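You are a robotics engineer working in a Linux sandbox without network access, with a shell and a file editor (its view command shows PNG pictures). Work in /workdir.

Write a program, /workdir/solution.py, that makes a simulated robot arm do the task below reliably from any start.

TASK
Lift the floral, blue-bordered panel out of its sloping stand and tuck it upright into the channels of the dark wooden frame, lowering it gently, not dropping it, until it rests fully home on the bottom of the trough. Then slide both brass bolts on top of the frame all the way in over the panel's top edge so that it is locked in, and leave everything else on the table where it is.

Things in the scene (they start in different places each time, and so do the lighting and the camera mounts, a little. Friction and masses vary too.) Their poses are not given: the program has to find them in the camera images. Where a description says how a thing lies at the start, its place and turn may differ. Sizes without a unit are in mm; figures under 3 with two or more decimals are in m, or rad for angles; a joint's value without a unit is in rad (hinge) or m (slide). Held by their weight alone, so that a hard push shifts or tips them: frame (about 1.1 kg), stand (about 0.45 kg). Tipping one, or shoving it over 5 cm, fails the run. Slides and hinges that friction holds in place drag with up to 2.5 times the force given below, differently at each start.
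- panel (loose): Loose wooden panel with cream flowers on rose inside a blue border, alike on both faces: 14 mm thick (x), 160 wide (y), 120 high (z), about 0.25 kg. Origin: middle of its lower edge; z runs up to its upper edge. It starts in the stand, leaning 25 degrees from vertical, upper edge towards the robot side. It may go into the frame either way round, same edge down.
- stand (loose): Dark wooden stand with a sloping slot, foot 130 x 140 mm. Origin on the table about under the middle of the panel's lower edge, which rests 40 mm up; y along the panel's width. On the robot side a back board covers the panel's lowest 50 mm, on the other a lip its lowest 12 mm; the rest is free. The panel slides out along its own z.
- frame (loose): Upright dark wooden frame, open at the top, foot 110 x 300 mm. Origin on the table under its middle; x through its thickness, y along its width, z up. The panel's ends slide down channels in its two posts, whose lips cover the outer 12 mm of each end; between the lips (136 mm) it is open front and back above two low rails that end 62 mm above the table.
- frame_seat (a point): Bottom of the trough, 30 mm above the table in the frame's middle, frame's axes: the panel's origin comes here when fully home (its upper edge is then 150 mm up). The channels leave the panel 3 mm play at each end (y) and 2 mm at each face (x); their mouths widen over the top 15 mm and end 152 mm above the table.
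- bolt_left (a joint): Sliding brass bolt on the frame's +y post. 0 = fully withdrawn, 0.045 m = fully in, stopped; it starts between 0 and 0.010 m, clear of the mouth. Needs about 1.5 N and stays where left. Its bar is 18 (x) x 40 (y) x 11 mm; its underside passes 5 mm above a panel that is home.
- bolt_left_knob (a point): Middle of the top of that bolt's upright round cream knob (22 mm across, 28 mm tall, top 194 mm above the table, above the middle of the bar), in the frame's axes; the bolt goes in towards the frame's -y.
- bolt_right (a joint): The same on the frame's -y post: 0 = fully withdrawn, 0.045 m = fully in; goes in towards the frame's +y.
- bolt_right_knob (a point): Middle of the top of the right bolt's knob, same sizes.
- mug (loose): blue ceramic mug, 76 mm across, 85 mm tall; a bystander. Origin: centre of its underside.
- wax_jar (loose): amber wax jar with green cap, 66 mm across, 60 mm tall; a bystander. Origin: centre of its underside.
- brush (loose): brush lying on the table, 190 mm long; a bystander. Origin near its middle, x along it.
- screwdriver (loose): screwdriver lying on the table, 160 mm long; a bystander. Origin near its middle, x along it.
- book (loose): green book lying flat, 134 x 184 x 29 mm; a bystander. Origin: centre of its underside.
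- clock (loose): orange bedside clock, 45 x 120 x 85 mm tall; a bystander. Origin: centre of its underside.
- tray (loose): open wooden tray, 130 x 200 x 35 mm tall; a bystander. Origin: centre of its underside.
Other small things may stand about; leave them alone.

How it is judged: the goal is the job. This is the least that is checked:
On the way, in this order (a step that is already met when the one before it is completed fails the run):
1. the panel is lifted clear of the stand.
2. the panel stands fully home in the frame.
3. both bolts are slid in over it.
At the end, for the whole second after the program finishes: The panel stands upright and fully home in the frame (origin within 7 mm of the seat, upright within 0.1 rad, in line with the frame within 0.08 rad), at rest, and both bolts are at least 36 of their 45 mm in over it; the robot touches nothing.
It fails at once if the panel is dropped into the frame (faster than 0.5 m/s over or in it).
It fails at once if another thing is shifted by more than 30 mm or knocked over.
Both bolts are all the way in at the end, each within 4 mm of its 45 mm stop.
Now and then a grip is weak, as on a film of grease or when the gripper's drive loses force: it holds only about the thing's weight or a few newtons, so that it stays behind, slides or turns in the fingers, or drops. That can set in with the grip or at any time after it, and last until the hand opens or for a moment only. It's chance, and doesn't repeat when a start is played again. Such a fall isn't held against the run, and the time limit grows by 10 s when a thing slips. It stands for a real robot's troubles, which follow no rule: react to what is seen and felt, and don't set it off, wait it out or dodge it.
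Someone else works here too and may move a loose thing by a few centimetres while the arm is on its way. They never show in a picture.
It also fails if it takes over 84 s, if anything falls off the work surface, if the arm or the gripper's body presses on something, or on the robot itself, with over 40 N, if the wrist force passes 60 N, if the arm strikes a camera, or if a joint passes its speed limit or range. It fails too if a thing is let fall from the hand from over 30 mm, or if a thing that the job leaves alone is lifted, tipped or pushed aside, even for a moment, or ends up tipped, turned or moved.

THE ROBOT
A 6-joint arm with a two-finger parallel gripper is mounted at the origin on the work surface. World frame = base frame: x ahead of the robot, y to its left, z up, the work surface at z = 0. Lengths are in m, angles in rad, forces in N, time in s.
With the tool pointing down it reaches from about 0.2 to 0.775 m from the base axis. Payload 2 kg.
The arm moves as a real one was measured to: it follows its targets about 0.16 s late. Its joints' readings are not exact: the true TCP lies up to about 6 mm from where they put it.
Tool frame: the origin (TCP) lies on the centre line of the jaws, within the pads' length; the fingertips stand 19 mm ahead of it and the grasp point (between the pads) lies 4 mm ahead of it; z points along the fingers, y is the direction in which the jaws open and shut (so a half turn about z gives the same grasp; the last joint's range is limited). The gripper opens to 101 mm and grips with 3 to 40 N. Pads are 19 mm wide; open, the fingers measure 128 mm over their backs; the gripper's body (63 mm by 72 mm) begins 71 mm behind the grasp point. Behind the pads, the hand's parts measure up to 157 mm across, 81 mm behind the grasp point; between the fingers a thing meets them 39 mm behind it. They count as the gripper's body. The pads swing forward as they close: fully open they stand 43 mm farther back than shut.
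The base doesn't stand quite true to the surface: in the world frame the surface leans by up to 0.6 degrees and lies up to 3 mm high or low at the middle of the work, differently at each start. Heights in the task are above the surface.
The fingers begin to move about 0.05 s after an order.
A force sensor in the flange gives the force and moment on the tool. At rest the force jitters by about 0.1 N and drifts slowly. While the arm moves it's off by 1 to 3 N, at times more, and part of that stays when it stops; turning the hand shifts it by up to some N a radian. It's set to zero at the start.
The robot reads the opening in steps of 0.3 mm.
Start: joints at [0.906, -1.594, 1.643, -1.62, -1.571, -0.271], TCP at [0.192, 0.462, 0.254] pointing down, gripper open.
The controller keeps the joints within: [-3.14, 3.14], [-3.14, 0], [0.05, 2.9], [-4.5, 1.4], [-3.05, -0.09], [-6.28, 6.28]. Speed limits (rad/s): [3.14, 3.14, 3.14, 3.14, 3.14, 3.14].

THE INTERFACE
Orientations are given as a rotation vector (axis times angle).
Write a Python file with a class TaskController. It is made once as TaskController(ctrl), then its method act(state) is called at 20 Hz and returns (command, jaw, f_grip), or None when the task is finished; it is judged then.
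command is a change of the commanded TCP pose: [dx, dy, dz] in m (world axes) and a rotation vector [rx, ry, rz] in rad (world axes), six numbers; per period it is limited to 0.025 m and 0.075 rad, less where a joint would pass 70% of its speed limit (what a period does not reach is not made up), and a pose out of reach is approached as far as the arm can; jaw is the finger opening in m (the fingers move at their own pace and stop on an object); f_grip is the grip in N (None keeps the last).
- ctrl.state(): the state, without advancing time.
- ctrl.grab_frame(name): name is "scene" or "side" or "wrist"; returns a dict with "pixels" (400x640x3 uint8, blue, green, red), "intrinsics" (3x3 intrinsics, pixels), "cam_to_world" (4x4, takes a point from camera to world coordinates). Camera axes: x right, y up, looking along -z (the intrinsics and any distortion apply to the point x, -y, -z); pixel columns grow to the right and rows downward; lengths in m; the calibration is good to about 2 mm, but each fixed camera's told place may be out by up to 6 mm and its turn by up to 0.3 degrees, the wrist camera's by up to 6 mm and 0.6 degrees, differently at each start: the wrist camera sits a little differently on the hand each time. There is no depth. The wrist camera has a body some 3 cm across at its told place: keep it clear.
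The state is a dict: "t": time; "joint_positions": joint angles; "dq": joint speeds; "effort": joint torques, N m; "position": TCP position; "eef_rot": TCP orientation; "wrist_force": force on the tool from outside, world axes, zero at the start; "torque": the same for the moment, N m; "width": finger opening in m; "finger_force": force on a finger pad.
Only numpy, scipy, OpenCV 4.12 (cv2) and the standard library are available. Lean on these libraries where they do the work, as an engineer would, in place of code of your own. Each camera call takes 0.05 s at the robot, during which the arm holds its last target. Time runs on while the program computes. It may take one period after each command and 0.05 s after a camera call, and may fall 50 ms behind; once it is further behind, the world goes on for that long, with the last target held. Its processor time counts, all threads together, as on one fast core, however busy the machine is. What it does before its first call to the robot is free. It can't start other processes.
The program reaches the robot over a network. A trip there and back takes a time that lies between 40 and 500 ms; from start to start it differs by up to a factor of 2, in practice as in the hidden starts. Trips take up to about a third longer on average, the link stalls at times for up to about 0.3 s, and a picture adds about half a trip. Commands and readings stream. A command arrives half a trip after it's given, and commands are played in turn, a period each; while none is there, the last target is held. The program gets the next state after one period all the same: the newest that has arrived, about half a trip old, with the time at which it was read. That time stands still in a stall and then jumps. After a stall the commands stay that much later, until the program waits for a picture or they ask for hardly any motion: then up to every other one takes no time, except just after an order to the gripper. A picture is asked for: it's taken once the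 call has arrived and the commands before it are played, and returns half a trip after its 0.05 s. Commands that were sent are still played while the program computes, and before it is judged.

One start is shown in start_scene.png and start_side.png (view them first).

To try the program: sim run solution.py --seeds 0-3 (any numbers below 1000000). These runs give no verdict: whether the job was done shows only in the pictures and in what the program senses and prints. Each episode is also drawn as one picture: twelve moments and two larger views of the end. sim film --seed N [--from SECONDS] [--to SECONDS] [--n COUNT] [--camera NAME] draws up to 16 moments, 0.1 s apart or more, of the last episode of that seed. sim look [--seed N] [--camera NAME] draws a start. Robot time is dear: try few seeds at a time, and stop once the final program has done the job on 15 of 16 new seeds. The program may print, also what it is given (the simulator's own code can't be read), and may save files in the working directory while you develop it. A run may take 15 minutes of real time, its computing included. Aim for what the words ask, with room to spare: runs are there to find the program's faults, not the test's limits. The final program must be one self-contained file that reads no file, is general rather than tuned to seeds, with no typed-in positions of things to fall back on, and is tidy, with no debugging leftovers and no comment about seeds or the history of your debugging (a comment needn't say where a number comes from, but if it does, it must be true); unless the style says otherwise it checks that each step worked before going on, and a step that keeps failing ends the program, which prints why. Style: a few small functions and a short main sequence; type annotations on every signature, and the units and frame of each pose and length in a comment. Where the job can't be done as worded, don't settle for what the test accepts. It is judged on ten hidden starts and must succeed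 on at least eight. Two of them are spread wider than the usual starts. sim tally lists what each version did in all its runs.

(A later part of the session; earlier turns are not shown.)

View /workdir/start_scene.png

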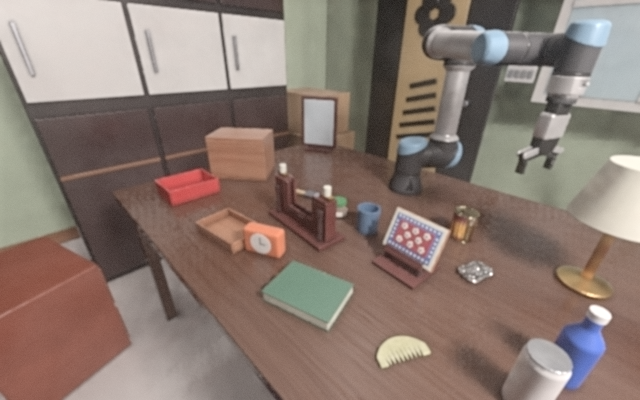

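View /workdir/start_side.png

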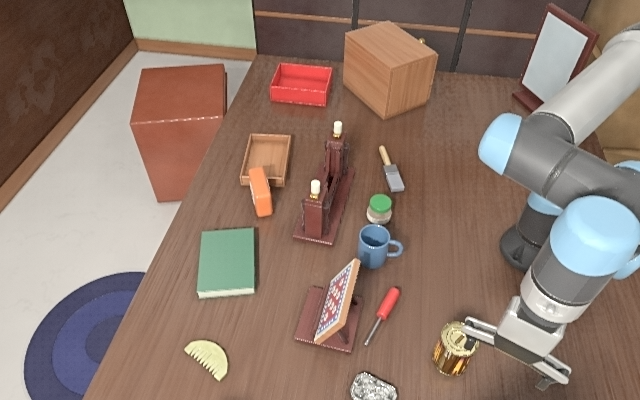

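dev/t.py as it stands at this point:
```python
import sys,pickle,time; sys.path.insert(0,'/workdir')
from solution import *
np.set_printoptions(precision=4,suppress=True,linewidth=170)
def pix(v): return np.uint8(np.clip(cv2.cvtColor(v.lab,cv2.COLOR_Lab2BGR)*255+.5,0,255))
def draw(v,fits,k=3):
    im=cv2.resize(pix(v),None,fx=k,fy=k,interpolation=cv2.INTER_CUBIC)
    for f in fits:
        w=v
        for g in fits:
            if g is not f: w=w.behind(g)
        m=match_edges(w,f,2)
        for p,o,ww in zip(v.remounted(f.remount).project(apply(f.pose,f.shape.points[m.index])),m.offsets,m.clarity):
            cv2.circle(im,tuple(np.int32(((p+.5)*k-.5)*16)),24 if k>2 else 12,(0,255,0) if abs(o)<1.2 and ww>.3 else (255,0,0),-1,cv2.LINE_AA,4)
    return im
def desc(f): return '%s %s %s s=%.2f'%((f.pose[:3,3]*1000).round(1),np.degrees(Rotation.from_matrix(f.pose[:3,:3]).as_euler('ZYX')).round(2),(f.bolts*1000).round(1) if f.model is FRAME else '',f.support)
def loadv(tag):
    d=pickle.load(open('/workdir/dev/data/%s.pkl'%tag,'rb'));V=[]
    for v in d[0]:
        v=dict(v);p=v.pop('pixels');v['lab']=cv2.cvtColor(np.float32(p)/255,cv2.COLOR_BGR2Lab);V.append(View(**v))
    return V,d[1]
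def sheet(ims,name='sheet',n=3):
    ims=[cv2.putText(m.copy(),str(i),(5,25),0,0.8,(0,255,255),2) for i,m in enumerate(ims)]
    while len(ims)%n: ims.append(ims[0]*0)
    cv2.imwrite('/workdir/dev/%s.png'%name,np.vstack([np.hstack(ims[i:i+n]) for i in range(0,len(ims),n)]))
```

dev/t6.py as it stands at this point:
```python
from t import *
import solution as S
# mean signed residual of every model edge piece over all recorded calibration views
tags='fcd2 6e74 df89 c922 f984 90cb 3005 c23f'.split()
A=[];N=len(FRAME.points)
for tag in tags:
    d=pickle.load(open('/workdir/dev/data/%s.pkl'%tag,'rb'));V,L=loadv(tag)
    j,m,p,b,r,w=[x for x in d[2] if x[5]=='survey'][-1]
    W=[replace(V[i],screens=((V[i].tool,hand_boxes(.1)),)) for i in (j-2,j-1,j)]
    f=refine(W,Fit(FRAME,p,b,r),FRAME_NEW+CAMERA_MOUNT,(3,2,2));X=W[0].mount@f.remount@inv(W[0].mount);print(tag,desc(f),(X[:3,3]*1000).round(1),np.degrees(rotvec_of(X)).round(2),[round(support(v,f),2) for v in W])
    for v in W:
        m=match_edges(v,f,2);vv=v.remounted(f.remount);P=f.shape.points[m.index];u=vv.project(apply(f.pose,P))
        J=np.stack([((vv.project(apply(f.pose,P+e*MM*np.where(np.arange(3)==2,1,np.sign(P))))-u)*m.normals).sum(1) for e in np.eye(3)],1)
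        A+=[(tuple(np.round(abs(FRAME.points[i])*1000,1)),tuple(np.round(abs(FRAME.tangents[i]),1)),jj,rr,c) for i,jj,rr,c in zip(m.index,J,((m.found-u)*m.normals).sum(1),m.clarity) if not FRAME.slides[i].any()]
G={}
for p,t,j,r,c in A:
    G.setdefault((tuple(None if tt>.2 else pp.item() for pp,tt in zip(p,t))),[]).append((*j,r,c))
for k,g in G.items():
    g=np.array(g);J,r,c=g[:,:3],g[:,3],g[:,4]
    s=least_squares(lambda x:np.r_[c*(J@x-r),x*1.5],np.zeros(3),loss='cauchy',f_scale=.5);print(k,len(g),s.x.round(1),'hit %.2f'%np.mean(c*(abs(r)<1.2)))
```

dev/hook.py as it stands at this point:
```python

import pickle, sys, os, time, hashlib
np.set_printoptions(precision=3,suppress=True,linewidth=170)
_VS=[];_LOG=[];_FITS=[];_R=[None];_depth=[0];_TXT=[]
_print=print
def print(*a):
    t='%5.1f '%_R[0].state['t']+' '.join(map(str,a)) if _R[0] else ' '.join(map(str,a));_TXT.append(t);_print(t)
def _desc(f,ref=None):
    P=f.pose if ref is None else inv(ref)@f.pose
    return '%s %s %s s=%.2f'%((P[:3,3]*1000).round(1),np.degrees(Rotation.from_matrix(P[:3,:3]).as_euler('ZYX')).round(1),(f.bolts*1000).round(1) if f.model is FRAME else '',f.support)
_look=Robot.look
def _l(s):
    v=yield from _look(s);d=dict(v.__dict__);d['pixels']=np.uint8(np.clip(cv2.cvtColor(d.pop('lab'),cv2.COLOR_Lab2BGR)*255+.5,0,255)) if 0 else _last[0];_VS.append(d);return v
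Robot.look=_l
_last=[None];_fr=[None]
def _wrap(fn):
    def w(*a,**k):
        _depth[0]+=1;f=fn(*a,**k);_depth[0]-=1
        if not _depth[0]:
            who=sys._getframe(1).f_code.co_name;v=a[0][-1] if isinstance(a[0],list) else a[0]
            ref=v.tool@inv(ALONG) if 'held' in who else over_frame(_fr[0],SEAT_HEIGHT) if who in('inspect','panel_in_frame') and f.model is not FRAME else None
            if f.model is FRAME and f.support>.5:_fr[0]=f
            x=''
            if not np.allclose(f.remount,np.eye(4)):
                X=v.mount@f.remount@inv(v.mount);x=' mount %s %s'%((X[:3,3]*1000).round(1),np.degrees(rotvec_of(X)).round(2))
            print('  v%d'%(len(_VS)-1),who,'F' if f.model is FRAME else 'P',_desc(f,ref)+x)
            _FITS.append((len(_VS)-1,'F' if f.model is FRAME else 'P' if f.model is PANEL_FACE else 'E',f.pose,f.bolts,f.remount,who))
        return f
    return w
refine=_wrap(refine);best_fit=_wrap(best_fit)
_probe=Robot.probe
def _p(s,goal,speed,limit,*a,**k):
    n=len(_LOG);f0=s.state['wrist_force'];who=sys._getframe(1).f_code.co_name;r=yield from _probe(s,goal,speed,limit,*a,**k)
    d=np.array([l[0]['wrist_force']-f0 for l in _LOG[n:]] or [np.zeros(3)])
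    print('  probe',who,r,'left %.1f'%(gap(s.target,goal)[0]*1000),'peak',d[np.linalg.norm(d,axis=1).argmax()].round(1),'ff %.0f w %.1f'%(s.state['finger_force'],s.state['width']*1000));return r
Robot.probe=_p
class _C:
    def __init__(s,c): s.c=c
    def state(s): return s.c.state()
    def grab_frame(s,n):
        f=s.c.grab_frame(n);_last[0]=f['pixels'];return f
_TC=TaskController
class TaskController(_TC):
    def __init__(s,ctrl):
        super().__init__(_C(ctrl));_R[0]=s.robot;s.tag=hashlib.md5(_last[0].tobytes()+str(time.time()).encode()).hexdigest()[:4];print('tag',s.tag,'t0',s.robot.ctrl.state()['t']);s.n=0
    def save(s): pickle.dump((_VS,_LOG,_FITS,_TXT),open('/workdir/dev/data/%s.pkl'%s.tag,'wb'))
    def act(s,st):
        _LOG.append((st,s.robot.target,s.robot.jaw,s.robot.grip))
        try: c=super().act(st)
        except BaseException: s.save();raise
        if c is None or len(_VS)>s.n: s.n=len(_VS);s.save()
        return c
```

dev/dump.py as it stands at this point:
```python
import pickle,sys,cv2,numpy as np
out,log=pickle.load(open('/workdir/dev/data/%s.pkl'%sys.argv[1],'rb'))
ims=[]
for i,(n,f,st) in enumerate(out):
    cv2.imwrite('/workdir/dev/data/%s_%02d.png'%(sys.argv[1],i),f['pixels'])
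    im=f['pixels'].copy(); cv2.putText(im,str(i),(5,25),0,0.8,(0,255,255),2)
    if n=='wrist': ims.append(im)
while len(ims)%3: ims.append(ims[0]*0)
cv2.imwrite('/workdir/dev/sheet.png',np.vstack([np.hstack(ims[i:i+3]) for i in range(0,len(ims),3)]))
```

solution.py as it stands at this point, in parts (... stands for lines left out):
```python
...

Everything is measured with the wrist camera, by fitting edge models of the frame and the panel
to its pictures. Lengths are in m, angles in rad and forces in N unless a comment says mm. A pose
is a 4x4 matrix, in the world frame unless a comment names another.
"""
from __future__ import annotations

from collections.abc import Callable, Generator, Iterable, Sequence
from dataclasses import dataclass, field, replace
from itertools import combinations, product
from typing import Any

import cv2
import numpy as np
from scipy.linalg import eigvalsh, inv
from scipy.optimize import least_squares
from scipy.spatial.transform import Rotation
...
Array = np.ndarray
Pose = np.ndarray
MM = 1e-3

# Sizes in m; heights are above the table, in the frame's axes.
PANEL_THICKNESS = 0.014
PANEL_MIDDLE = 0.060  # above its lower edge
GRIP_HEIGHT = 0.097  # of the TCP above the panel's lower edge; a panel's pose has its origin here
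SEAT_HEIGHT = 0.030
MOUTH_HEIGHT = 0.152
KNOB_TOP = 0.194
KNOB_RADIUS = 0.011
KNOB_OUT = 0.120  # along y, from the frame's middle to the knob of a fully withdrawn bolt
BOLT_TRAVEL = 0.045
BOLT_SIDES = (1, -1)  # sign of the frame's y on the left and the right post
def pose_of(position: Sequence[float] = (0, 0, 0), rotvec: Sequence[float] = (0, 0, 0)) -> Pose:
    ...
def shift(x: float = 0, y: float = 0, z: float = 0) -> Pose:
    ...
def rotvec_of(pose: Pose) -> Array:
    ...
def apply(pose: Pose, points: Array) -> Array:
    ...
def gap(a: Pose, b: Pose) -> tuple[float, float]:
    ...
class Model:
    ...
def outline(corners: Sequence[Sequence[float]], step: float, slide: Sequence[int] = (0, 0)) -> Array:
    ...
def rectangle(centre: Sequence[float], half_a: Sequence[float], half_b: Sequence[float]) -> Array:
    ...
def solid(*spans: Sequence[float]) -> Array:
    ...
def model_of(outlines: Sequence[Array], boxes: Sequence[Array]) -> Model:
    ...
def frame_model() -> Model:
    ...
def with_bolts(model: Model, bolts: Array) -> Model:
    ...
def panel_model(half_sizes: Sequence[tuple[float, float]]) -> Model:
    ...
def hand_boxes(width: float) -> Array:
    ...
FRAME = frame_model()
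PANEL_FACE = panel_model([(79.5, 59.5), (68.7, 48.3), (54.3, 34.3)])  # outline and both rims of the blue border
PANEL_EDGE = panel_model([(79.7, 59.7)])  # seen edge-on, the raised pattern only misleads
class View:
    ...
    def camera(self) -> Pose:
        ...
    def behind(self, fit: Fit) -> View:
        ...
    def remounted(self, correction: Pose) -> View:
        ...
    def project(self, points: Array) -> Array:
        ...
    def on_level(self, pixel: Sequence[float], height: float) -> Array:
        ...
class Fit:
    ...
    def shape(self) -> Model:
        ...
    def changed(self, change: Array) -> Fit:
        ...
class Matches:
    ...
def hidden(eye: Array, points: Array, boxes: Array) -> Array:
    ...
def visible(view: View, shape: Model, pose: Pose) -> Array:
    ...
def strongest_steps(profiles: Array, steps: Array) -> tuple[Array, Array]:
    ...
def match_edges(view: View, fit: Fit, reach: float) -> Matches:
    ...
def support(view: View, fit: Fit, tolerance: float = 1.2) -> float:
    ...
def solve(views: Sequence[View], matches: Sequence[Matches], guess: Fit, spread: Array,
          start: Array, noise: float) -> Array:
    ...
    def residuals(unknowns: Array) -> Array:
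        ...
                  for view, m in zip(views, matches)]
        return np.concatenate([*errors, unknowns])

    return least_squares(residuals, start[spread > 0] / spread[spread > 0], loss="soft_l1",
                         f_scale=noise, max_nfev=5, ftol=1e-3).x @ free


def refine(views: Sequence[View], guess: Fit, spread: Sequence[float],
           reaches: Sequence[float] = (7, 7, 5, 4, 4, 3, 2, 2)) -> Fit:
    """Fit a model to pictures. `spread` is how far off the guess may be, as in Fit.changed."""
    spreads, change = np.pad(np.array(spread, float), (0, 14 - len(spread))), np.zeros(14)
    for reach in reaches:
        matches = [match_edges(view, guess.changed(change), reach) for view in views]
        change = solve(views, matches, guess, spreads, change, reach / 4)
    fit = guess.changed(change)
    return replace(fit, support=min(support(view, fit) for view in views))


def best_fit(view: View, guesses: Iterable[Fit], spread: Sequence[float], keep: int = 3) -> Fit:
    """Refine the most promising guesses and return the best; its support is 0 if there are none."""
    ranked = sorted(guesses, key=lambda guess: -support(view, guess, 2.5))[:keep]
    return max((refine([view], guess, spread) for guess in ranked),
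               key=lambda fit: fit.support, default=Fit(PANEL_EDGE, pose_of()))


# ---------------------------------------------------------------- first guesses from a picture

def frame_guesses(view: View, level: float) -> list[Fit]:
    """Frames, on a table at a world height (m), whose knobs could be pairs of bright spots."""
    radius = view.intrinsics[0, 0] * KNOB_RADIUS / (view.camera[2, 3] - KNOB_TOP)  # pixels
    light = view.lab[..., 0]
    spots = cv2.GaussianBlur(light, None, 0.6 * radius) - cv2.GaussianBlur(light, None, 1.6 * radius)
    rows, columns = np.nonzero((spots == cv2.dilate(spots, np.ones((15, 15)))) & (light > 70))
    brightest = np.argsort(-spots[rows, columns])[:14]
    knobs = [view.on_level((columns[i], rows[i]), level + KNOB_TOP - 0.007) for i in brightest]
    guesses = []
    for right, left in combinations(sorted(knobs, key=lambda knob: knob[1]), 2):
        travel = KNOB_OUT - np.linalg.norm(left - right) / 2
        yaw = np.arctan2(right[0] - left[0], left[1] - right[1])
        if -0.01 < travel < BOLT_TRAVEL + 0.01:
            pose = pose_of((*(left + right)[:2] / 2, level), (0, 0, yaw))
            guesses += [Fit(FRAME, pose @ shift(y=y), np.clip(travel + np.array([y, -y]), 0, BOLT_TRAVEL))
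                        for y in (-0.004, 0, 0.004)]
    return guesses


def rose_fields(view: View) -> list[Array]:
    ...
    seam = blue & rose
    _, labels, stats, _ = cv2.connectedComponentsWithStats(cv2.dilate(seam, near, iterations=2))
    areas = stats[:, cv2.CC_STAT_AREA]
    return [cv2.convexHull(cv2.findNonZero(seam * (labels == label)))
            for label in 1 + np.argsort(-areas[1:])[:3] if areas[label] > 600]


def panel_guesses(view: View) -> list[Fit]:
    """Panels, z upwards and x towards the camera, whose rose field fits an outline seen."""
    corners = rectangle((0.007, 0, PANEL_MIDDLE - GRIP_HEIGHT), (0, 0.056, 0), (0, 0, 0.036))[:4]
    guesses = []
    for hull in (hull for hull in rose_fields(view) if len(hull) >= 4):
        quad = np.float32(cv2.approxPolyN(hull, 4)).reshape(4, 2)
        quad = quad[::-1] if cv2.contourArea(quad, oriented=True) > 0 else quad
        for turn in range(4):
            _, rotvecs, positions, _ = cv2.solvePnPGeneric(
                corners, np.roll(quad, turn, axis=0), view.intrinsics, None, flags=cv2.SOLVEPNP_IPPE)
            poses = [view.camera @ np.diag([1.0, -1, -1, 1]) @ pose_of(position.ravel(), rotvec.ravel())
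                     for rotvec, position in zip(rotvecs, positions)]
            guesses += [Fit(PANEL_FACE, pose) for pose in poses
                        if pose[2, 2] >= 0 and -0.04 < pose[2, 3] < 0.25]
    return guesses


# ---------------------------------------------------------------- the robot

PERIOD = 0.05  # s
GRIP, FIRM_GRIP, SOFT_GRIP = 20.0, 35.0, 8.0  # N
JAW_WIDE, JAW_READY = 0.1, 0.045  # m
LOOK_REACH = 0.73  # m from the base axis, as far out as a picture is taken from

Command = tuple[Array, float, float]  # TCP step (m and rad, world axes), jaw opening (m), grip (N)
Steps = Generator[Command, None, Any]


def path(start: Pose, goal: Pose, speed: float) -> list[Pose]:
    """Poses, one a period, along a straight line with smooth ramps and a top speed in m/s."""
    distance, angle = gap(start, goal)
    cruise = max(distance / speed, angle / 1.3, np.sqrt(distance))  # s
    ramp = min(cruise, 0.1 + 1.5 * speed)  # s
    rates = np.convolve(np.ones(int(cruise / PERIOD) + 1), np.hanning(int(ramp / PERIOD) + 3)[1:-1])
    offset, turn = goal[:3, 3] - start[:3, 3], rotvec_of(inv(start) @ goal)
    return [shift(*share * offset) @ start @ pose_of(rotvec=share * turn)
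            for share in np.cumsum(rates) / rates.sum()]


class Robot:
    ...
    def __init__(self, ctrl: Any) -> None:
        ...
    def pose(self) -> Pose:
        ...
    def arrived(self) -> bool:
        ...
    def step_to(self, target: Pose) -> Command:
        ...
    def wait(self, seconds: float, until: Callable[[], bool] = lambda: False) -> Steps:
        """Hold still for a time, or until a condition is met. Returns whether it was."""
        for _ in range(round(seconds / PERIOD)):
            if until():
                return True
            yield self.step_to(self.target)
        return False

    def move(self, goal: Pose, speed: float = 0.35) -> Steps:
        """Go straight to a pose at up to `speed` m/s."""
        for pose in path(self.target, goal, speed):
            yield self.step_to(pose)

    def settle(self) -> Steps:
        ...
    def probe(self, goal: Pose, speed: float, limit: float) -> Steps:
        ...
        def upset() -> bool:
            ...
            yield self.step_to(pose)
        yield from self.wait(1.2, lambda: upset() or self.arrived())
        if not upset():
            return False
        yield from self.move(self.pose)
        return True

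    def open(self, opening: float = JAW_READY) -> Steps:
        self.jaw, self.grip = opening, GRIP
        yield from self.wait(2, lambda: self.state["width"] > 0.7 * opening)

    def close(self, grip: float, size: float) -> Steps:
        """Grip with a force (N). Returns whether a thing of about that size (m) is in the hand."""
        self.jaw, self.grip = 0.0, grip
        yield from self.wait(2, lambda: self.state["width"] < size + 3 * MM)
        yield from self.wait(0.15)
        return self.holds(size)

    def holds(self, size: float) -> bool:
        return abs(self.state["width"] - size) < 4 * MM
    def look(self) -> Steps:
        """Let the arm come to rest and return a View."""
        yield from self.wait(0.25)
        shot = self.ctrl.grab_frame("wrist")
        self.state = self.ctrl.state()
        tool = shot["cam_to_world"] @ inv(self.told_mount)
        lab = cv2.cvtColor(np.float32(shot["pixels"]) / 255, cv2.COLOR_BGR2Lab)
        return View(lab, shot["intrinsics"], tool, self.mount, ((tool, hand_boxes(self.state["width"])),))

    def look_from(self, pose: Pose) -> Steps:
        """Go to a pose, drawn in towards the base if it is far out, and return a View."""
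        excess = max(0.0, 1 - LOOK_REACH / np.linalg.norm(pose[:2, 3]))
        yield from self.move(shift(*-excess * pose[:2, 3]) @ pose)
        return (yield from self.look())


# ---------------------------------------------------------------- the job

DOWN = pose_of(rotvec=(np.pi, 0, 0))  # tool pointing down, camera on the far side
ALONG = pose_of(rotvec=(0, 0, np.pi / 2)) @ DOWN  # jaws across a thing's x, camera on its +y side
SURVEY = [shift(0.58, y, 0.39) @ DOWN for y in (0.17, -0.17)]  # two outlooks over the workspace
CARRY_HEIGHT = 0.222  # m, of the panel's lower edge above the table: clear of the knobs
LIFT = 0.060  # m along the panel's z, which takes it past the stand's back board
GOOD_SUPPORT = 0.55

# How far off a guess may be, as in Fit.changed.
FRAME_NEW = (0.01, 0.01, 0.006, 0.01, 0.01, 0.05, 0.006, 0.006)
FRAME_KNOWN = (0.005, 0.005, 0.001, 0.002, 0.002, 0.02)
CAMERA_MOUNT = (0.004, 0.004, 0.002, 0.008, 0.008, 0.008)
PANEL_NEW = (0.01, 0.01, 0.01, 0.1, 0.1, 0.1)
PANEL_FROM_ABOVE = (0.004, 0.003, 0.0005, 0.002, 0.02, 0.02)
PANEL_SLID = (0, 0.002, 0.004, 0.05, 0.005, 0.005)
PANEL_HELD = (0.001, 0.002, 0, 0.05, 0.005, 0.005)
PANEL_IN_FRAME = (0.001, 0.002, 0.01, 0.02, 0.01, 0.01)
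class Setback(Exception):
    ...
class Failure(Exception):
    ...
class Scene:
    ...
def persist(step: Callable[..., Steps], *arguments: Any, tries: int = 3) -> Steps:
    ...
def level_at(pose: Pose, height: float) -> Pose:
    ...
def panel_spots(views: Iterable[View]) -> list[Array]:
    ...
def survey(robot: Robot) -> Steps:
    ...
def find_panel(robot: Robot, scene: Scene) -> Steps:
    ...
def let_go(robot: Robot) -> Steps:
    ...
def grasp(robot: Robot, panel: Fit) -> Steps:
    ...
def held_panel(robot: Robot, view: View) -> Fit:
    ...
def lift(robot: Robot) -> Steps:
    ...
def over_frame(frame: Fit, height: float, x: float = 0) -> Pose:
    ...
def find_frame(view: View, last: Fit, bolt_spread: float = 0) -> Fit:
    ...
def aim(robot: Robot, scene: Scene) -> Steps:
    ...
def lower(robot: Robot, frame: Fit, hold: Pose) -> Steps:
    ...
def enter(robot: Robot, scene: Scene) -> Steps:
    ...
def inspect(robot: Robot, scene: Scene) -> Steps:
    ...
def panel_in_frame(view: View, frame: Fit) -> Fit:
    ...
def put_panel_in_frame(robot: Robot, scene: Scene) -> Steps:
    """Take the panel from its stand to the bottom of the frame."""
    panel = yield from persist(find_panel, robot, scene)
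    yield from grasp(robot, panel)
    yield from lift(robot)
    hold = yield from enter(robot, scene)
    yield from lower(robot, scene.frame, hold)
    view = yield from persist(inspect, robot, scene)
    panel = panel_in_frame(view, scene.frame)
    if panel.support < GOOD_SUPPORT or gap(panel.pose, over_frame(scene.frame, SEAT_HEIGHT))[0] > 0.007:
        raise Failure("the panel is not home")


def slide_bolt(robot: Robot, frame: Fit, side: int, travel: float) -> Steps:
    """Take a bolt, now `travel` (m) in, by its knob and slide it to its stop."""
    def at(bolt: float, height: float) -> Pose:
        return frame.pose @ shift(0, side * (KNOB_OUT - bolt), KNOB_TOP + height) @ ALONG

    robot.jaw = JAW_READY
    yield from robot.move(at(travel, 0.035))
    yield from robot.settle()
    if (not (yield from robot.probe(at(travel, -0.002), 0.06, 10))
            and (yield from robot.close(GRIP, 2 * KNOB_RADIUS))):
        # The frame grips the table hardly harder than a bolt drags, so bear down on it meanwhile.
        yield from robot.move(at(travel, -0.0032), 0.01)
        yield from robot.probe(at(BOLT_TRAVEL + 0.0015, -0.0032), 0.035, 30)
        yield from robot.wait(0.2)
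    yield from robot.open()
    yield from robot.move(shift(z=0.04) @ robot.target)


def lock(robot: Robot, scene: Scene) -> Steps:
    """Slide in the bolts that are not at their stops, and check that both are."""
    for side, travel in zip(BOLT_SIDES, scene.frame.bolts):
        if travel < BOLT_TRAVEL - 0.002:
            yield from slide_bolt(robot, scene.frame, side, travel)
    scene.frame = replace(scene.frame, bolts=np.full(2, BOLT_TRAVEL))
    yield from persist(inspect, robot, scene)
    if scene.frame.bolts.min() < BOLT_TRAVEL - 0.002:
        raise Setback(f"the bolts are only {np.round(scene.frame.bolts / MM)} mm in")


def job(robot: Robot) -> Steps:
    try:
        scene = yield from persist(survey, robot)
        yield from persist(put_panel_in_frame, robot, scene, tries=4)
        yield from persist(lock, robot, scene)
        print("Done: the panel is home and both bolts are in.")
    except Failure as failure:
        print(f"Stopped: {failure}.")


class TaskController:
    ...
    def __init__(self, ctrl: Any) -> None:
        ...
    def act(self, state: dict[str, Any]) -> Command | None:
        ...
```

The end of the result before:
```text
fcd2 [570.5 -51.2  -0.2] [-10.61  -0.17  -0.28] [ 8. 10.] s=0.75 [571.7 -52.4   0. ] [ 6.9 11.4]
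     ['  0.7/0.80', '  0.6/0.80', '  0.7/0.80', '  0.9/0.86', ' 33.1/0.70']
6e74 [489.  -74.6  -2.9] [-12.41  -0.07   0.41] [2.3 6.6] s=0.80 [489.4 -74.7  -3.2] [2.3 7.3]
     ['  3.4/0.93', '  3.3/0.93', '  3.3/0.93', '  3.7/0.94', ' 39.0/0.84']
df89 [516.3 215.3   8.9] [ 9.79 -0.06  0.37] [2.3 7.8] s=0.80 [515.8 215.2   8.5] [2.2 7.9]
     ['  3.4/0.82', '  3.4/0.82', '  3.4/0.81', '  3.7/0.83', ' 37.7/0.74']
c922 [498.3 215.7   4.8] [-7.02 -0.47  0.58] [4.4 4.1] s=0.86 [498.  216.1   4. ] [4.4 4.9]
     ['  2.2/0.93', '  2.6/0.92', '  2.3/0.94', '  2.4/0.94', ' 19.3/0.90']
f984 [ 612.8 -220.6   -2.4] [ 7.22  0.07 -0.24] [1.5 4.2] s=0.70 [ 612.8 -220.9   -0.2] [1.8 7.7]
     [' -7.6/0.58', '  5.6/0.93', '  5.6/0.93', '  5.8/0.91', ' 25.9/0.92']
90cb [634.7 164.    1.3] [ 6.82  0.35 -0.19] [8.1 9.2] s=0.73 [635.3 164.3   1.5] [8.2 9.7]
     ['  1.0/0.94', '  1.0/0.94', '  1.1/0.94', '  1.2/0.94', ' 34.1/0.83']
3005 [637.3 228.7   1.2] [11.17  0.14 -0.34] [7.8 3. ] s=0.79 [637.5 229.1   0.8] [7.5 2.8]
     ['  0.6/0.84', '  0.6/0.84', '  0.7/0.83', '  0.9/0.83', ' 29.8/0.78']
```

```bash
cd /workdir; python3 - <<'E'
s=open('solution.py').read()
def rep(a,b):
    global s
    assert s.count(a)==1,a
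    s=s.replace(a,b)
def between(a,b,new):
    global s
    i=s.index(a);j=s.index(b,i) if b else len(s)
    s=s[:i]+new+s[j:]
rep('''GRIP_HEIGHT = 0.097''','''STAND_LEAN = np.radians(25)
STAND_HEIGHT = 0.043  # of the middle of the panel's lower edge, as it leans in the stand
GRIP_HEIGHT = 0.097''')
between('def refine(','def best_fit(','''def refine(views: Sequence[View], guess: Fit, spread: Sequence[float],
           starts: Sequence[Fit] = ()) -> Fit:
    """Fit a model to pictures. `spread` is how far off the guess may be, as in Fit.changed.

    If `starts` gives a fit for each view, the first round takes its edges from those.
    """
    spreads, change = np.pad(np.array(spread, float), (0, 14 - len(spread))), np.zeros(14)
    if starts:
        matches = [match_edges(view, start, 2) for view, start in zip(views, starts)]
        change = solve(views, matches, guess, spreads, change, 10)
    for reach in (7, 7, 5, 4, 4, 3, 2, 2):
        matches = [match_edges(view, guess.changed(change), reach) for view in views]
        change = solve(views, matches, guess, spreads, change, reach / 4)
    fit = guess.changed(change)
    return replace(fit, support=min(support(view, fit) for view in views))


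''')
between('def frame_guesses(','# ---------------------------------------------------------------- the robot','''def knob_spots(view: View, height: float) -> list[Array]:
    """World points (m), at the knobs' world height (m), of bright round spots next to brass."""
    radius = view.intrinsics[0, 0] * KNOB_RADIUS / (view.camera[2, 3] - height)  # pixels
    light, red, yellow = cv2.split(view.lab)
    window = np.ones((2 * round(1.7 * radius) + 1,) * 2, np.uint8)
    brass = cv2.dilate(np.uint8((yellow > 22) & (red < 0.4 * yellow)), window)
    spots = cv2.GaussianBlur(light, None, 0.6 * radius) - cv2.GaussianBlur(light, None, 1.3 * radius)
    peaks = (spots == cv2.dilate(spots, np.ones((15, 15)))) & (light > 60) & (brass > 0)
    rows, columns = np.nonzero(peaks)
    return [view.on_level((columns[i], rows[i]), height) for i in np.argsort(-spots[peaks])[:20]]


def frame_guesses(view: View, level: float) -> list[Fit]:
    """Frames, on a table at a world height (m), that pairs of knob-like spots could belong to."""
    knobs = sorted(knob_spots(view, level + KNOB_TOP - 0.007), key=lambda knob: knob[1])
    guesses = []
    for right, left in combinations(knobs, 2):
        travel = KNOB_OUT - np.linalg.norm(left - right) / 2
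        yaw = np.arctan2(right[0] - left[0], left[1] - right[1])
        if -0.01 < travel < BOLT_TRAVEL + 0.01:
            pose = pose_of((*(left + right)[:2] / 2, level), (0, 0, yaw))
            guesses += [Fit(FRAME, pose @ shift(y=y), np.clip(travel + np.array([y, -y]), 0, BOLT_TRAVEL))
                        for y in (-0.004, 0, 0.004)]
    return guesses


def rose_fields(view: View) -> list[Array]:
    """Convex outlines (pixels) of rose patches that border on blue, the longest border first."""
    _, red, yellow = cv2.split(view.lab)
    near = np.ones((11, 11), np.uint8)
    blue = np.uint8((yellow < -6) & (red < 12))
    border = np.uint8((red > 18) & (yellow < 0.7 * red)) & cv2.dilate(blue, near)
    _, labels, stats, _ = cv2.connectedComponentsWithStats(cv2.dilate(border, near))
    areas = stats[:, cv2.CC_STAT_AREA]
    return [cv2.convexHull(cv2.findNonZero(border * (labels == label)))
            for label in 1 + np.argsort(-areas[1:])[:3] if areas[label] > 600]


def as_in_stand(view: View, pose: Pose, level: float) -> Pose:
    """A panel's pose made to lean as in a stand on a table at a world height (m), looking alike."""
    face = np.array([[PANEL_THICKNESS / 2, 0, PANEL_MIDDLE - GRIP_HEIGHT]])
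    yaw = np.arctan2(-pose[0, 1], pose[1, 1])
    leaning = (pose_of((0, 0, level + STAND_HEIGHT), (0, 0, yaw))
               @ pose_of(rotvec=(0, -STAND_LEAN, 0)) @ shift(z=GRIP_HEIGHT))
    middle = apply(leaning, face)[0]
    return shift(*view.on_level(view.project(apply(pose, face))[0], middle[2]) - middle) @ leaning


def panel_guesses(view: View, level: float) -> list[Fit]:
    """Panels, z upwards and x towards the camera, whose rose field fits an outline seen."""
    corners = rectangle((0.007, 0, PANEL_MIDDLE - GRIP_HEIGHT), (0, 0.055, 0), (0, 0, 0.035))[:4]
    poses = []
    for hull in (hull for hull in rose_fields(view) if len(hull) >= 4):
        quad = np.float32(cv2.approxPolyN(hull, 4)).reshape(4, 2)
        quad = quad[::-1] if cv2.contourArea(quad, oriented=True) > 0 else quad
        for turn in range(4):
            _, rotvecs, positions, _ = cv2.solvePnPGeneric(
                corners, np.roll(quad, turn, axis=0), view.intrinsics, None, flags=cv2.SOLVEPNP_IPPE)
            poses += [view.camera @ np.diag([1.0, -1, -1, 1]) @ pose_of(position.ravel(), rotvec.ravel())
                      for rotvec, position in zip(rotvecs, positions)]
    poses = [pose for pose in poses if pose[2, 2] >= 0 and -0.04 < pose[2, 3] < 0.25]
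    return [Fit(PANEL_FACE, guess) for pose in poses for guess in (pose, as_in_stand(view, pose, level))]


''')
rep("GRIP, FIRM_GRIP, SOFT_GRIP = 20.0, 35.0, 8.0  # N","GRIP, SOFT_GRIP = 20.0, 8.0  # N")
rep("JAW_WIDE, JAW_READY = 0.1, 0.045","JAW_WIDE, JAW_READY = 0.1, 0.055")
rep("LOOK_REACH = 0.73","LOOK_REACH = 0.72")
rep('''    distance, angle = gap(start, goal)
    cruise''','''    wrist = shift(z=-0.31)  # in the tool frame; tilting the tool swings it far
    distance, angle = max(gap(start, goal), gap(start @ wrist, goal @ wrist))
    cruise''')
rep("speed: float = 0.35","speed: float = 0.32")
rep('''        tool = shot["cam_to_world"] @ inv(self.told_mount)
''','''        if not self.arrived() and np.abs(self.state["dq"]).max() < 0.005:
            self.target = self.pose
        tool = shot["cam_to_world"] @ inv(self.told_mount)
''')
between('SURVEY = [','def slide_bolt(','''OUTLOOKS = [[shift(x, y, 0.39) @ DOWN for y in (span, -span)]  # pairs of views over the workspace
            for x, span in ((0.58, 0.17), (0.53, 0.11), (0.61, 0.25))]
CARRY_HEIGHT = 0.222  # m, of the panel's lower edge above the table: clear of the knobs
FIRST_LIFT = 0.035  # m along the panel's z: out of the stand's slot but still along its back board
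GOOD_SUPPORT = 0.5

# How far off a guess may be, as in Fit.changed; 0 holds a figure fixed.
FRAME_NEW = (0.01, 0.01, 0.006, 0.01, 0.01, 0.05, 0.006, 0.006)
FRAME_KNOWN = (0.005, 0.005, 0, 0.002, 0.002, 0.02)
BOLTS = (0.005, 0.005)
CAMERA_MOUNT = (0.004, 0.004, 0.002, 0.008, 0.008, 0.008)
PANEL_NEW = (0.01, 0.01, 0.01, 0.1, 0.1, 0.1)
PANEL_FROM_ABOVE = (0.004, 0.003, 0, 0, 0.02, 0.02)
PANEL_HELD = (0.001, 0.002, 0, 0.05, 0.005, 0.005)
PANEL_SLID = (0, 0.002, 0.004, 0.05, 0.005, 0.005)
PANEL_IN_FRAME = (0.001, 0.002, 0.005, 0, 0, 0.005)


class Setback(Exception):
    """A step did not work; the hand is empty and clear, so it may be tried again."""


class Failure(Exception):
    """The job cannot be finished."""


@dataclass
class Scene:
    """What is known of the table."""
    frame: Fit
    panel_spots: list[Array]  # world points (m) where the panel may be, the likeliest first


def persist(step: Callable[..., Steps], *arguments: Any, tries: int = 3) -> Steps:
    """Run a step until it works and return its result."""
    for _ in range(tries):
        try:
            return (yield from step(*arguments))
        except Setback as setback:
            print(f"{step.__name__}: {setback}")
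    raise Failure(f"{step.__name__} failed {tries} times")


def over_frame(frame: Fit, height: float, x: float = 0) -> Pose:
    """The panel upright, its lower edge at a height (m) and x (m) in the frame's axes."""
    return frame.pose @ shift(x, 0, height + GRIP_HEIGHT)


def overview(robot: Robot, outlooks: Iterator[list[Pose]]) -> Steps:
    """Return the Views from the next pair of outlooks; glare in one pair is not in the next."""
    views = []
    for outlook in next(outlooks):
        views.append((yield from robot.look_from(outlook)))
    return views


def panel_spots(views: Iterable[View]) -> list[Array]:
    """World points (m) of the patches that look like the panel's face, the largest first."""
    patches = [(cv2.contourArea(hull), view.on_level(cv2.minAreaRect(hull)[0], 0.09))
               for view in views for hull in rose_fields(view)]
    spots: list[Array] = []
    for _, spot in sorted(patches, key=lambda patch: -patch[0]):
        if all(np.linalg.norm(spot - other) > 0.06 for other in spots):
            spots.append(spot)
    return spots


def survey(robot: Robot, outlooks: Iterator[list[Pose]]) -> Steps:
    """Find the frame, calibrate the camera's mount on it from three views, and return a Scene."""
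    views = yield from overview(robot, outlooks)
    frame = max((best_fit(view, frame_guesses(view, 0), FRAME_NEW, keep=2) for view in views),
                key=lambda fit: fit.support)
    if frame.support < GOOD_SUPPORT:
        raise Setback("the frame is not in sight")
    turned = yield from robot.look_from(frame.pose @ shift(z=0.32) @ ALONG)
    fits = [refine([view], frame, FRAME_NEW) for view in views]
    fits.append(best_fit(turned, [frame, *frame_guesses(turned, frame.pose[2, 3])], FRAME_NEW, keep=2))
    if fits[-1].support < GOOD_SUPPORT or gap(frame.pose, fits[-1].pose)[0] > 0.03:
        raise Setback("the frame has moved")
    clear, starts = zip(*[pair for pair in zip([*views, turned], fits) if pair[1].support > GOOD_SUPPORT])
    frame = refine(clear, frame, FRAME_NEW + CAMERA_MOUNT, starts)
    distance, angle = gap(pose_of(), frame.remount)
    if frame.support < GOOD_SUPPORT or distance > 0.011 or angle > 0.035:
        raise Setback("the views of the frame disagree")
    robot.mount = robot.mount @ frame.remount
    return Scene(replace(frame, remount=pose_of()), panel_spots(views))


def find_panel(robot: Robot, scene: Scene, outlooks: Iterator[list[Pose]]) -> Steps:
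    """Look at the panel's face from close by and return its Fit."""
    if not scene.panel_spots:
        scene.panel_spots = panel_spots((yield from overview(robot, outlooks)))
    for spot in scene.panel_spots[:2]:
        view = yield from robot.look_from(shift(spot[0] + 0.08, spot[1] - 0.015, 0.28) @ ALONG)
        panel = best_fit(view.behind(scene.frame), panel_guesses(view, scene.frame.pose[2, 3]), PANEL_NEW)
        if panel.support > GOOD_SUPPORT:
            scene.panel_spots = [(panel.pose @ shift(z=PANEL_MIDDLE - GRIP_HEIGHT))[:3, 3]]
            return panel
    scene.panel_spots = []
    raise Setback("the panel is not where it was expected")


def let_go(robot: Robot) -> Steps:
    """Open the hand and draw it back along the fingers, to above the knobs' height."""
    yield from robot.open()
    yield from robot.move(robot.target @ shift(z=-max(0.26 - robot.target[2, 3], 0)))


def grasp(robot: Robot, panel: Fit) -> Steps:
    """Take the panel by the middle of its upper edge. Returns the tool's pose in the panel's axes."""
    if panel.pose[2, 2] < 0.6:
        raise Failure("the panel lies too flat for the gripper to take it")
    robot.jaw = JAW_READY
    yield from robot.move(panel.pose @ shift(z=0.06) @ ALONG, 0.27)
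    view = yield from robot.look()
    panel = refine([view], Fit(PANEL_EDGE, panel.pose), PANEL_FROM_ABOVE)
    if panel.support < GOOD_SUPPORT:
        raise Setback("the panel has moved")
    if (yield from robot.probe(panel.pose @ ALONG, 0.08, 10)):
        raise Setback("the fingers ran into something")
    if not (yield from robot.close(PANEL_THICKNESS)):
        raise Setback("the fingers missed the panel")
    view = yield from robot.look()
    held = refine([view], Fit(PANEL_EDGE, view.tool @ inv(ALONG)), PANEL_HELD)
    if held.support < GOOD_SUPPORT:
        raise Setback("the panel is not held by its middle")
    return shift(*(inv(held.pose) @ view.tool)[:3, 3]) @ ALONG


def held_panel(view: View, hold: Pose) -> Fit:
    """The panel in the hand, which took it at `hold` (panel's axes) but may have let it slip."""
    gripped = view.tool @ inv(hold)
    held = refine([view], Fit(PANEL_EDGE, gripped), PANEL_SLID)
    if held.support < 0.7:
        guesses = [Fit(PANEL_EDGE, gripped @ pose_of(rotvec=(turn, 0, 0)) @ shift(z=-slide))
                   for turn, slide in product(np.linspace(-0.36, 0.36, 13), (0, 0.012, 0.024, 0.036))]
        other = best_fit(view, guesses, PANEL_SLID)
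        held = other if other.support > held.support + 0.1 else held
    rise = (inv(gripped) @ held.pose)[2, 3]
    if rise > -0.005:  # too slight a slide for this view to tell from none
        return refine([view], Fit(PANEL_EDGE, held.pose @ shift(z=-rise)), PANEL_HELD)
    return held


def lift(robot: Robot, hold: Pose) -> Steps:
    """Draw the panel out of the slot; if it does not keep its place in the hand, put it back."""
    start = robot.target
    yield from robot.move(start @ shift(z=-FIRST_LIFT), 0.07)
    view = yield from robot.look()
    if not robot.holds(PANEL_THICKNESS):
        raise Setback("the panel stayed behind")
    held = held_panel(view, hold)
    slide, turn = gap(held.pose @ hold, view.tool)
    if held.support < GOOD_SUPPORT or slide > 0.008 or turn > 0.07:
        yield from robot.probe(start @ shift(z=-slide), 0.02, 6)
        raise Setback("the panel slipped in the fingers")


def take_panel(robot: Robot, scene: Scene, outlooks: Iterator[list[Pose]]) -> Steps:
    """Find, grasp and lift the panel. Returns the tool's pose in the panel's axes."""
    panel = yield from persist(find_panel, robot, scene, outlooks)
    try:
        hold = yield from grasp(robot, panel)
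        yield from lift(robot, hold)
    except Setback:
        yield from let_go(robot)
        raise
    return hold


def find_frame(view: View, last: Fit, bolts: Sequence[float] = (0, 0)) -> Fit:
    """The frame in a picture, where it was last or else elsewhere. `bolts` is their spread (m)."""
    frame = refine([view], last, (*FRAME_KNOWN, *bolts))
    if frame.support > GOOD_SUPPORT:
        return frame
    guesses = frame_guesses(view, last.pose[2, 3])
    return best_fit(view, guesses if any(bolts) else [replace(guess, bolts=last.bolts) for guess in guesses],
                    (*FRAME_KNOWN, *bolts))


def aim(robot: Robot, scene: Scene, hold: Pose) -> Steps:
    """Carry the panel over the frame and see both at once, stepping aside if it hides too much.

    Returns the tool's present pose in the panel's axes, or None if the panel is lost.
    """
    yaw = np.arctan2(robot.target[1, 0], robot.target[0, 0])
    height = over_frame(scene.frame, CARRY_HEIGHT)[2, 3]
    yield from robot.move(pose_of((*robot.target[:2, 3], height), (0, 0, yaw)) @ DOWN, 0.25)
    for aside in (0, -0.13, 0, 0.13, 0):
        view = yield from robot.look_from(over_frame(scene.frame, CARRY_HEIGHT, aside) @ ALONG, 0.25)
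        if not robot.holds(PANEL_THICKNESS):
            return None
        held = held_panel(view, hold)
        frame = find_frame(view.behind(held), scene.frame)
        if frame.support > GOOD_SUPPORT:
            scene.frame = frame
            if not aside and held.support > GOOD_SUPPORT:
                return inv(held.pose) @ view.tool
    raise Failure("the frame and the held panel cannot be seen together")


def insert(robot: Robot, scene: Scene, first_hold: Pose) -> Steps:
    """Lower the panel into the frame until it rests or is lost; if a mouth stops it, aim anew."""
    def lower(height: float, speed: float, limit: float = 10) -> Steps:
        return robot.probe(over_frame(scene.frame, height) @ hold, speed, limit)

    for _ in range(3):
        hold = yield from aim(robot, scene, first_hold)
        if hold is None:
            return
        yield from robot.move(over_frame(scene.frame, CARRY_HEIGHT) @ hold, 0.1)
        if not ((yield from lower(MOUTH_HEIGHT + 0.012, 0.07))
                or (yield from lower(MOUTH_HEIGHT - 0.022, 0.025))):
            if not (yield from lower(SEAT_HEIGHT + 0.014, 0.05)):
                robot.grip = SOFT_GRIP  # the fingers slide on the panel rather than ram it home
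                yield from lower(SEAT_HEIGHT - 0.005, 0.01, 6)
            return
        if not robot.holds(PANEL_THICKNESS):
            return
        print("insert: the panel did not enter the channels")
    raise Failure("the panel does not enter the channels")


def inspect(robot: Robot, scene: Scene, bolts: Sequence[float] = (0, 0)) -> Steps:
    """Measure the frame anew and return the View. `bolts` is how far they may have moved (m)."""
    robot.jaw = JAW_WIDE
    view = yield from robot.look_from(scene.frame.pose @ shift(0.03, 0, 0.31) @ ALONG)
    frame = find_frame(view.behind(Fit(PANEL_EDGE, over_frame(scene.frame, SEAT_HEIGHT))), scene.frame, bolts)
    if frame.support < GOOD_SUPPORT:
        raise Setback("the frame is not in sight")
    scene.frame = frame
    return view


def seat_panel(robot: Robot, scene: Scene, outlooks: Iterator[list[Pose]]) -> Steps:
    """Take the panel from where it is to the bottom of the frame, and check that it is there."""
    hold = yield from persist(take_panel, robot, scene, outlooks, tries=4)
    yield from insert(robot, scene, hold)
    yield from let_go(robot)
    view = yield from persist(inspect, robot, scene)
    home = over_frame(scene.frame, SEAT_HEIGHT)
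    panel = refine([view.behind(scene.frame)], Fit(PANEL_EDGE, home), PANEL_IN_FRAME)
    if panel.support < 0.65 or gap(panel.pose, home)[0] > 0.008:
        scene.panel_spots = []
        raise Setback("the panel is not home")


''')
rep("import Callable, Generator, Iterable, Sequence","import Callable, Generator, Iterable, Iterator, Sequence")
rep("import combinations, product","import combinations, cycle, product")
rep('''def close(self, grip: float, size: float) -> Steps:
        """Grip with a force (N). Returns whether a thing of about that size (m) is in the hand."""
        self.jaw, self.grip = 0.0, grip
''','''def close(self, size: float) -> Steps:
        """Grip. Returns whether a thing of about that size (m) is in the hand."""
        self.jaw = 0.0
''')
rep("robot.close(GRIP, 2 * KNOB_RADIUS)","robot.close(2 * KNOB_RADIUS)")
rep('''def open(self, opening: float = JAW_READY) -> Steps:
        self.jaw, self.grip = opening, GRIP
        yield from self.wait(2, lambda: self.state["width"] > 0.7 * opening)''','''def open(self) -> Steps:
        self.jaw, self.grip = JAW_READY, GRIP
        yield from self.wait(2, lambda: self.state["width"] > 0.03)''')
rep("def look_from(self, pose: Pose) -> Steps:","def look_from(self, pose: Pose, speed: float = 0.32) -> Steps:")
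rep("yield from self.move(shift(*-excess * pose[:2, 3]) @ pose)","yield from self.move(shift(*-excess * pose[:2, 3]) @ pose, speed)")
rep("yield from persist(inspect, robot, scene)\n    if scene.frame.bolts","yield from persist(inspect, robot, scene, BOLTS)\n    if scene.frame.bolts")
rep('''        scene = yield from persist(survey, robot)
        yield from persist(put_panel_in_frame, robot, scene, tries=4)
''','''        outlooks = cycle(OUTLOOKS)
        scene = yield from persist(survey, robot, outlooks)
        yield from persist(seat_panel, robot, scene, outlooks)
''')
open('solution.py','w').write(s)
E
cd dev; sed -i "s/if 'held' in who else/if 'held' in who or (who=='grasp' and _R[0].jaw==0) else/; s/who in('inspect','panel_in_frame')/who in('seat_panel',)/; s/isinstance(a\[0\],list)/isinstance(a[0],(list,tuple))/" hook.py
cat > t8.py <<'E'
from t import *
import solution as S
class R:
    def __init__(s,V): s.V=list(V);s.mount=V[0].mount
    def look_from(s,p,sp=0):
        return s.V.pop(0);yield
def run(g):
    try:
        while 1: next(g)
    except StopIteration as e: return e.value
for tag,o in [(t,0) for t in 'fcd2 6e74 df89 c922 f984 90cb 3005 c23f'.split()]+[('c23f',3),('7da9',0)]:
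    V,L=loadv(tag);V=[replace(v,screens=((v.tool,hand_boxes(.1)),)) for v in V];r=R(V[o:o+3]);t=time.time()
    try: sc=run(survey(r,cycle(OUTLOOKS)))
    except Setback as e: print(tag,e,[(len(frame_guesses(v,0)),desc(best_fit(v,frame_guesses(v,0),FRAME_NEW))) for v in V[o:o+3]]);continue
    X=r.mount@inv(V[0].mount);print(tag,desc(sc.frame),(X[:3,3]*1000).round(1),np.degrees(rotvec_of(X)).round(2),np.round(sc.panel_spots,2).tolist(),'%.2fs'%(time.time()-t))
    for v in [V[o+3]]+V[o:o+2]:
        v=replace(v,mount=r.mount);print('     ',desc(best_fit(v.behind(sc.frame),panel_guesses(v,sc.frame.pose[2,3]),PANEL_NEW)))
E
OMP_NUM_THREADS=1 python3 t8.py
```

```text
fcd2 [570.2 -53.2   0.1] [-10.6   -0.24  -0.72] [ 7.2 10.9] s=0.70 [-2.  -0.9 -0.3] [-0.29  0.55  1.06] [[0.5, 0.26, 0.09]] 1.31s
      [491.  258.6 130. ] [-15.31 -23.54   0.11]  s=0.92
      [489.6 258.7 125.4] [-15.12 -24.6   -0.03]  s=0.89
      [487.7 264.9 119.3] [-16.   -24.32   0.69]  s=0.88
6e74 [489.5 -75.4  -2.3] [-12.34  -0.14   0.28] [2.4 7.4] s=0.65 [-4.6 -2.1 -1.7] [0.05 0.17 0.48] [[0.56, 0.28, 0.09]] 1.30s
      [530.5 284.5 129.3] [ -6.54 -24.1    0.39]  s=0.79
      [532.3 284.9 126.9] [ -4.42 -31.72  -2.11]  s=0.84
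      [540.1 265.1 138.7] [ -4.61 -22.02   2.91]  s=0.60
df89 [516.3 215.2   9.8] [9.82 0.03 0.35] [2.2 7.9] s=0.72 [-1.4 -1.5 -0.4] [0.06 0.45 0.95] [[0.55, -0.23, 0.09]] 1.19s
      [ 538.4 -219.5  140.8] [ -9.85 -22.82   0.4 ]  s=0.86
      [ 537.6 -218.5  137.2] [ -9.51 -24.19  -0.15]  s=0.90
      [ 536.4 -219.8  135.2] [ -9.14 -23.86  -0.52]  s=0.88
c922 [498.4 215.5   5.9] [-7.06 -0.44  0.66] [4.3 5.2] s=0.84 [-0.7  1.6 -0.3] [0.23 0.58 1.16] [[0.58, -0.06, 0.09]] 0.95s
      [558.5 -51.1 132.5] [ 10.13 -25.3   -0.01]  s=0.91
      [558.1 -52.4 130.9] [ 10.13 -24.48   0.08]  s=0.91
      [557.5 -49.7 129.7] [  9.4  -25.06   1.58]  s=0.87
f984 [ 613.4 -221.2    2.1] [ 7.18  0.09 -0.28] [1.8 7.9] s=0.74 [1.2 1.8 0.4] [0.46 0.07 0.57] [[0.53, 0.18, 0.09]] 1.32s
      [516.9 177.4 132.7] [ -2.77 -25.14   0.27]  s=0.91
      [515.5 176.5 128.7] [ -1.64 -25.46  -0.47]  s=0.94
      [517.1 173.9 132.7] [ -1.93 -24.7   -0.24]  s=0.90
90cb [635.3 164.2   2.2] [ 6.84  0.21 -0.12] [8.1 9.9] s=0.66 [-1.1 -2.4 -0.7] [ 0.28 -0.27  0.82] [[0.69, -0.1, 0.09]] 1.46s
      [666.6 -87.9 132.6] [  3.64 -23.49  -1.03]  s=0.87
      [666.6 -88.1 132.1] [  3.07 -24.75  -0.16]  s=0.89
      [666.5 -87.8 129.8] [  3.13 -24.88   0.35]  s=0.92
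3005 the frame is not in sight [(3, '[360.  356.7   7.7] [ 4.1   2.   -0.58] [27.8 36.6] s=0.21'), (0, '[0. 0. 0.] [0. 0. 0.]  s=0.00'), (3, '[634.3 224.5   1.2] [12.13  0.09 -0.89] [8.  2.6] s=0.76')]
c23f the views of the frame disagree [(42, '[618.8 144.2   0. ] [ 2.8  -0.6  -0.12] [4.7 6.3] s=0.84'), (12, '[559.4 -93.3   6.3] [-29.76   2.47   0.04] [ 0.1 18.2] s=0.33'), (12, '[605.9 162.6   0.5] [ 2.88 -0.72 -1.15] [5.8 6.4] s=0.79')]
c23f [607.4 166.1   3.8] [ 1.9  -0.95  0.35] [5.9 7.7] s=0.67 [-2.   0.4 -0.3] [0.01 0.53 0.78] [[0.52, -0.18, 0.09]] 1.00s
      [ 505.3 -174.   131.4] [-26.34 -24.14   0.28]  s=0.86
      [0. 0. 0.] [0. 0. 0.]  s=0.00
      [ 504.8 -173.8  128.7] [-26.31 -24.52   0.38]  s=0.83
7da9 [542.1 277.1   1.5] [3.15 0.36 0.46] [7.  6.2] s=0.86 [-0.  -0.6 -0.1] [-0.33 -0.01  0.85] [[0.51, -0.17, 0.09]] 1.55s
      [ 488.9 -175.8  121.1] [ 21.98 -20.52   0.48]  s=0.83
      [ 489.3 -171.4  137.2] [ 18.7  -26.05   2.74]  s=0.79
      [ 484.8 -177.4  125.4] [ 23.87 -31.35  -1.8 ]  s=0.82
```

```bash
cd /workdir; python3 - <<'E'
s=open('solution.py').read()
def rep(a,b):
    global s
    assert s.count(a)==1,a
    s=s.replace(a,b)
rep('def panel_guesses(view: View, level: float) -> list[Fit]:','def panel_guesses(view: View) -> list[Fit]:')
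rep('''    poses = [pose for pose in poses if pose[2, 2] >= 0 and -0.04 < pose[2, 3] < 0.25]
    return [Fit(PANEL_FACE, guess) for pose in poses for guess in (pose, as_in_stand(view, pose, level))]
''','''    return [Fit(PANEL_FACE, pose) for pose in poses if pose[2, 2] >= 0 and -0.04 < pose[2, 3] < 0.25]
''')
rep('''def find_panel(''','''def panel_by_face(view: View, frame: Fit) -> Fit:
    """The panel in a picture of its face: as it leans in the stand, or else at any angle."""
    view, guesses = view.behind(frame), panel_guesses(view)
    leaning = [Fit(PANEL_FACE, as_in_stand(view, guess.pose, frame.pose[2, 3])) for guess in guesses]
    panel = best_fit(view, leaning, PANEL_IN_STAND)
    if panel.support > 0.75:
        return panel
    return max(panel, best_fit(view, guesses, PANEL_NEW), key=lambda fit: fit.support)


def find_panel(''')
rep("best_fit(view.behind(scene.frame), panel_guesses(view, scene.frame.pose[2, 3]), PANEL_NEW)","panel_by_face(view, scene.frame)")
rep("PANEL_FROM_ABOVE =","PANEL_IN_STAND = (0.01, 0.01, 0.005, 0.03, 0, 0.1)\nPANEL_FROM_ABOVE =")
open('solution.py','w').write(s)
E
cd dev; sed -i 's/best_fit(v.behind(sc.frame),panel_guesses(v,sc.frame.pose\[2,3\]),PANEL_NEW)/panel_by_face(v,sc.frame)/' t8.py
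cat > t9.py <<'E'
from t import *
for tag in 'fcd2 6e74 df89 c922 f984 90cb 3005 c23f'.split():
    d=pickle.load(open('/workdir/dev/data/%s.pkl'%tag,'rb'));V,L=loadv(tag)
    j,m,p,b,r,w=[x for x in d[2] if x[5]=='survey'][-1]
    for i in (j-2,j-1,j):
        v=V[i].remounted(r);o=[]
        for s,q in zip((1,-1),b):
            u=v.project(apply(p,np.array([[0,s*(.12-q+e),z] for e,z in((-.016,.166),(.016,.166),(0,.194))]))).round().astype(int)
            if (u>0).all() and (u[:,0]<640).all() and (u[:,1]<400).all(): o.append(v.lab[u[:,1],u[:,0]].round().astype(int).tolist())
        print(tag,i,o)
E
python3 t9.py
```

```text
fcd2 0 [[[100, -1, 4], [87, -1, 36], [97, -1, 1]], [[73, 4, 36], [97, -1, 6], [96, -1, 4]]]
fcd2 1 [[[77, 5, 35], [100, -2, 5], [97, 0, 0]], [[90, -1, 33], [63, 5, 28], [97, 0, 0]]]
fcd2 2 [[[57, 5, 27], [83, 1, 34], [97, 0, 0]], [[85, 0, 35], [97, -1, 1], [97, -1, 1]]]
6e74 0 [[[99, -2, 9], [90, -1, 37], [97, 0, 1]], [[74, 5, 35], [97, -1, 4], [97, 0, 2]]]
6e74 1 [[[60, 5, 30], [71, 2, 22], [97, 0, 0]], [[97, -5, 22], [79, 4, 33], [97, 0, 0]]]
6e74 2 [[[65, 5, 32], [76, 1, 32], [97, 0, 0]], [[89, -2, 37], [97, 0, 0], [97, 0, 0]]]
df89 0 [[[91, -1, 32], [90, -1, 8], [97, 0, 0]], [[87, 0, 33], [66, 5, 31], [97, 0, 0]]]
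df89 1 [[[97, 0, 8], [82, 2, 35], [97, 0, 0]]]
df89 2 [[[59, 5, 31], [77, 2, 35], [97, 0, 0]], [[91, -2, 36], [97, 0, 0], [97, 0, 0]]]
c922 0 [[[64, 3, 30], [97, -4, 16], [97, 0, 0]], [[86, -3, 35], [61, 3, 28], [97, 0, 0]]]
c922 1 [[[98, -4, 15], [74, 4, 33], [97, 0, 0]]]
c922 2 [[[54, 3, 27], [80, 0, 33], [97, 0, 0]], [[94, -6, 30], [97, 0, 0], [97, 0, 0]]]
f984 0 [[[98, -1, 4], [87, -2, 37], [97, -1, 1]]]
f984 1 [[[62, 4, 29], [98, 0, 5], [97, 0, 0]], [[92, -4, 36], [97, 0, 1], [97, 0, 0]]]
f984 2 [[[52, 4, 26], [80, 2, 35], [97, 0, 2]], [[81, -1, 34], [97, 0, 1], [97, -1, 1]]]
90cb 0 [[[56, 5, 27], [97, 0, 0], [97, 0, 0]], [[81, 3, 35], [99, 0, 3], [97, 0, 0]]]
90cb 1 [[[97, 0, 0], [72, 5, 32], [97, 0, 0]]]
90cb 2 [[[54, 4, 25], [81, 3, 34], [97, -1, 1]], [[81, 2, 35], [97, -1, 2], [97, 0, 2]]]
3005 0 [[[72, 9, 32], [97, 0, 1], [97, 0, 1]], [[76, 8, 32], [65, 5, 24], [97, 0, 1]]]
3005 1 [[[95, 1, 7], [66, 8, 31], [97, 0, 0]]]
3005 2 [[[75, 8, 33], [72, 8, 32], [96, -1, 3]], [[61, 8, 27], [96, -1, 3], [97, -1, 3]]]
c23f 3 [[[54, 4, 26], [98, 0, 3], [97, 0, 0]], [[87, 0, 36], [100, -1, 4], [97, 0, 0]]]
c23f 4 [[[97, 0, 1], [71, 6, 33], [97, 0, 0]]]
c23f 5 [[[46, 4, 24], [80, 3, 35], [97, 0, 2]], [[77, 3, 37], [97, 0, 1], [97, -1, 2]]]
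```

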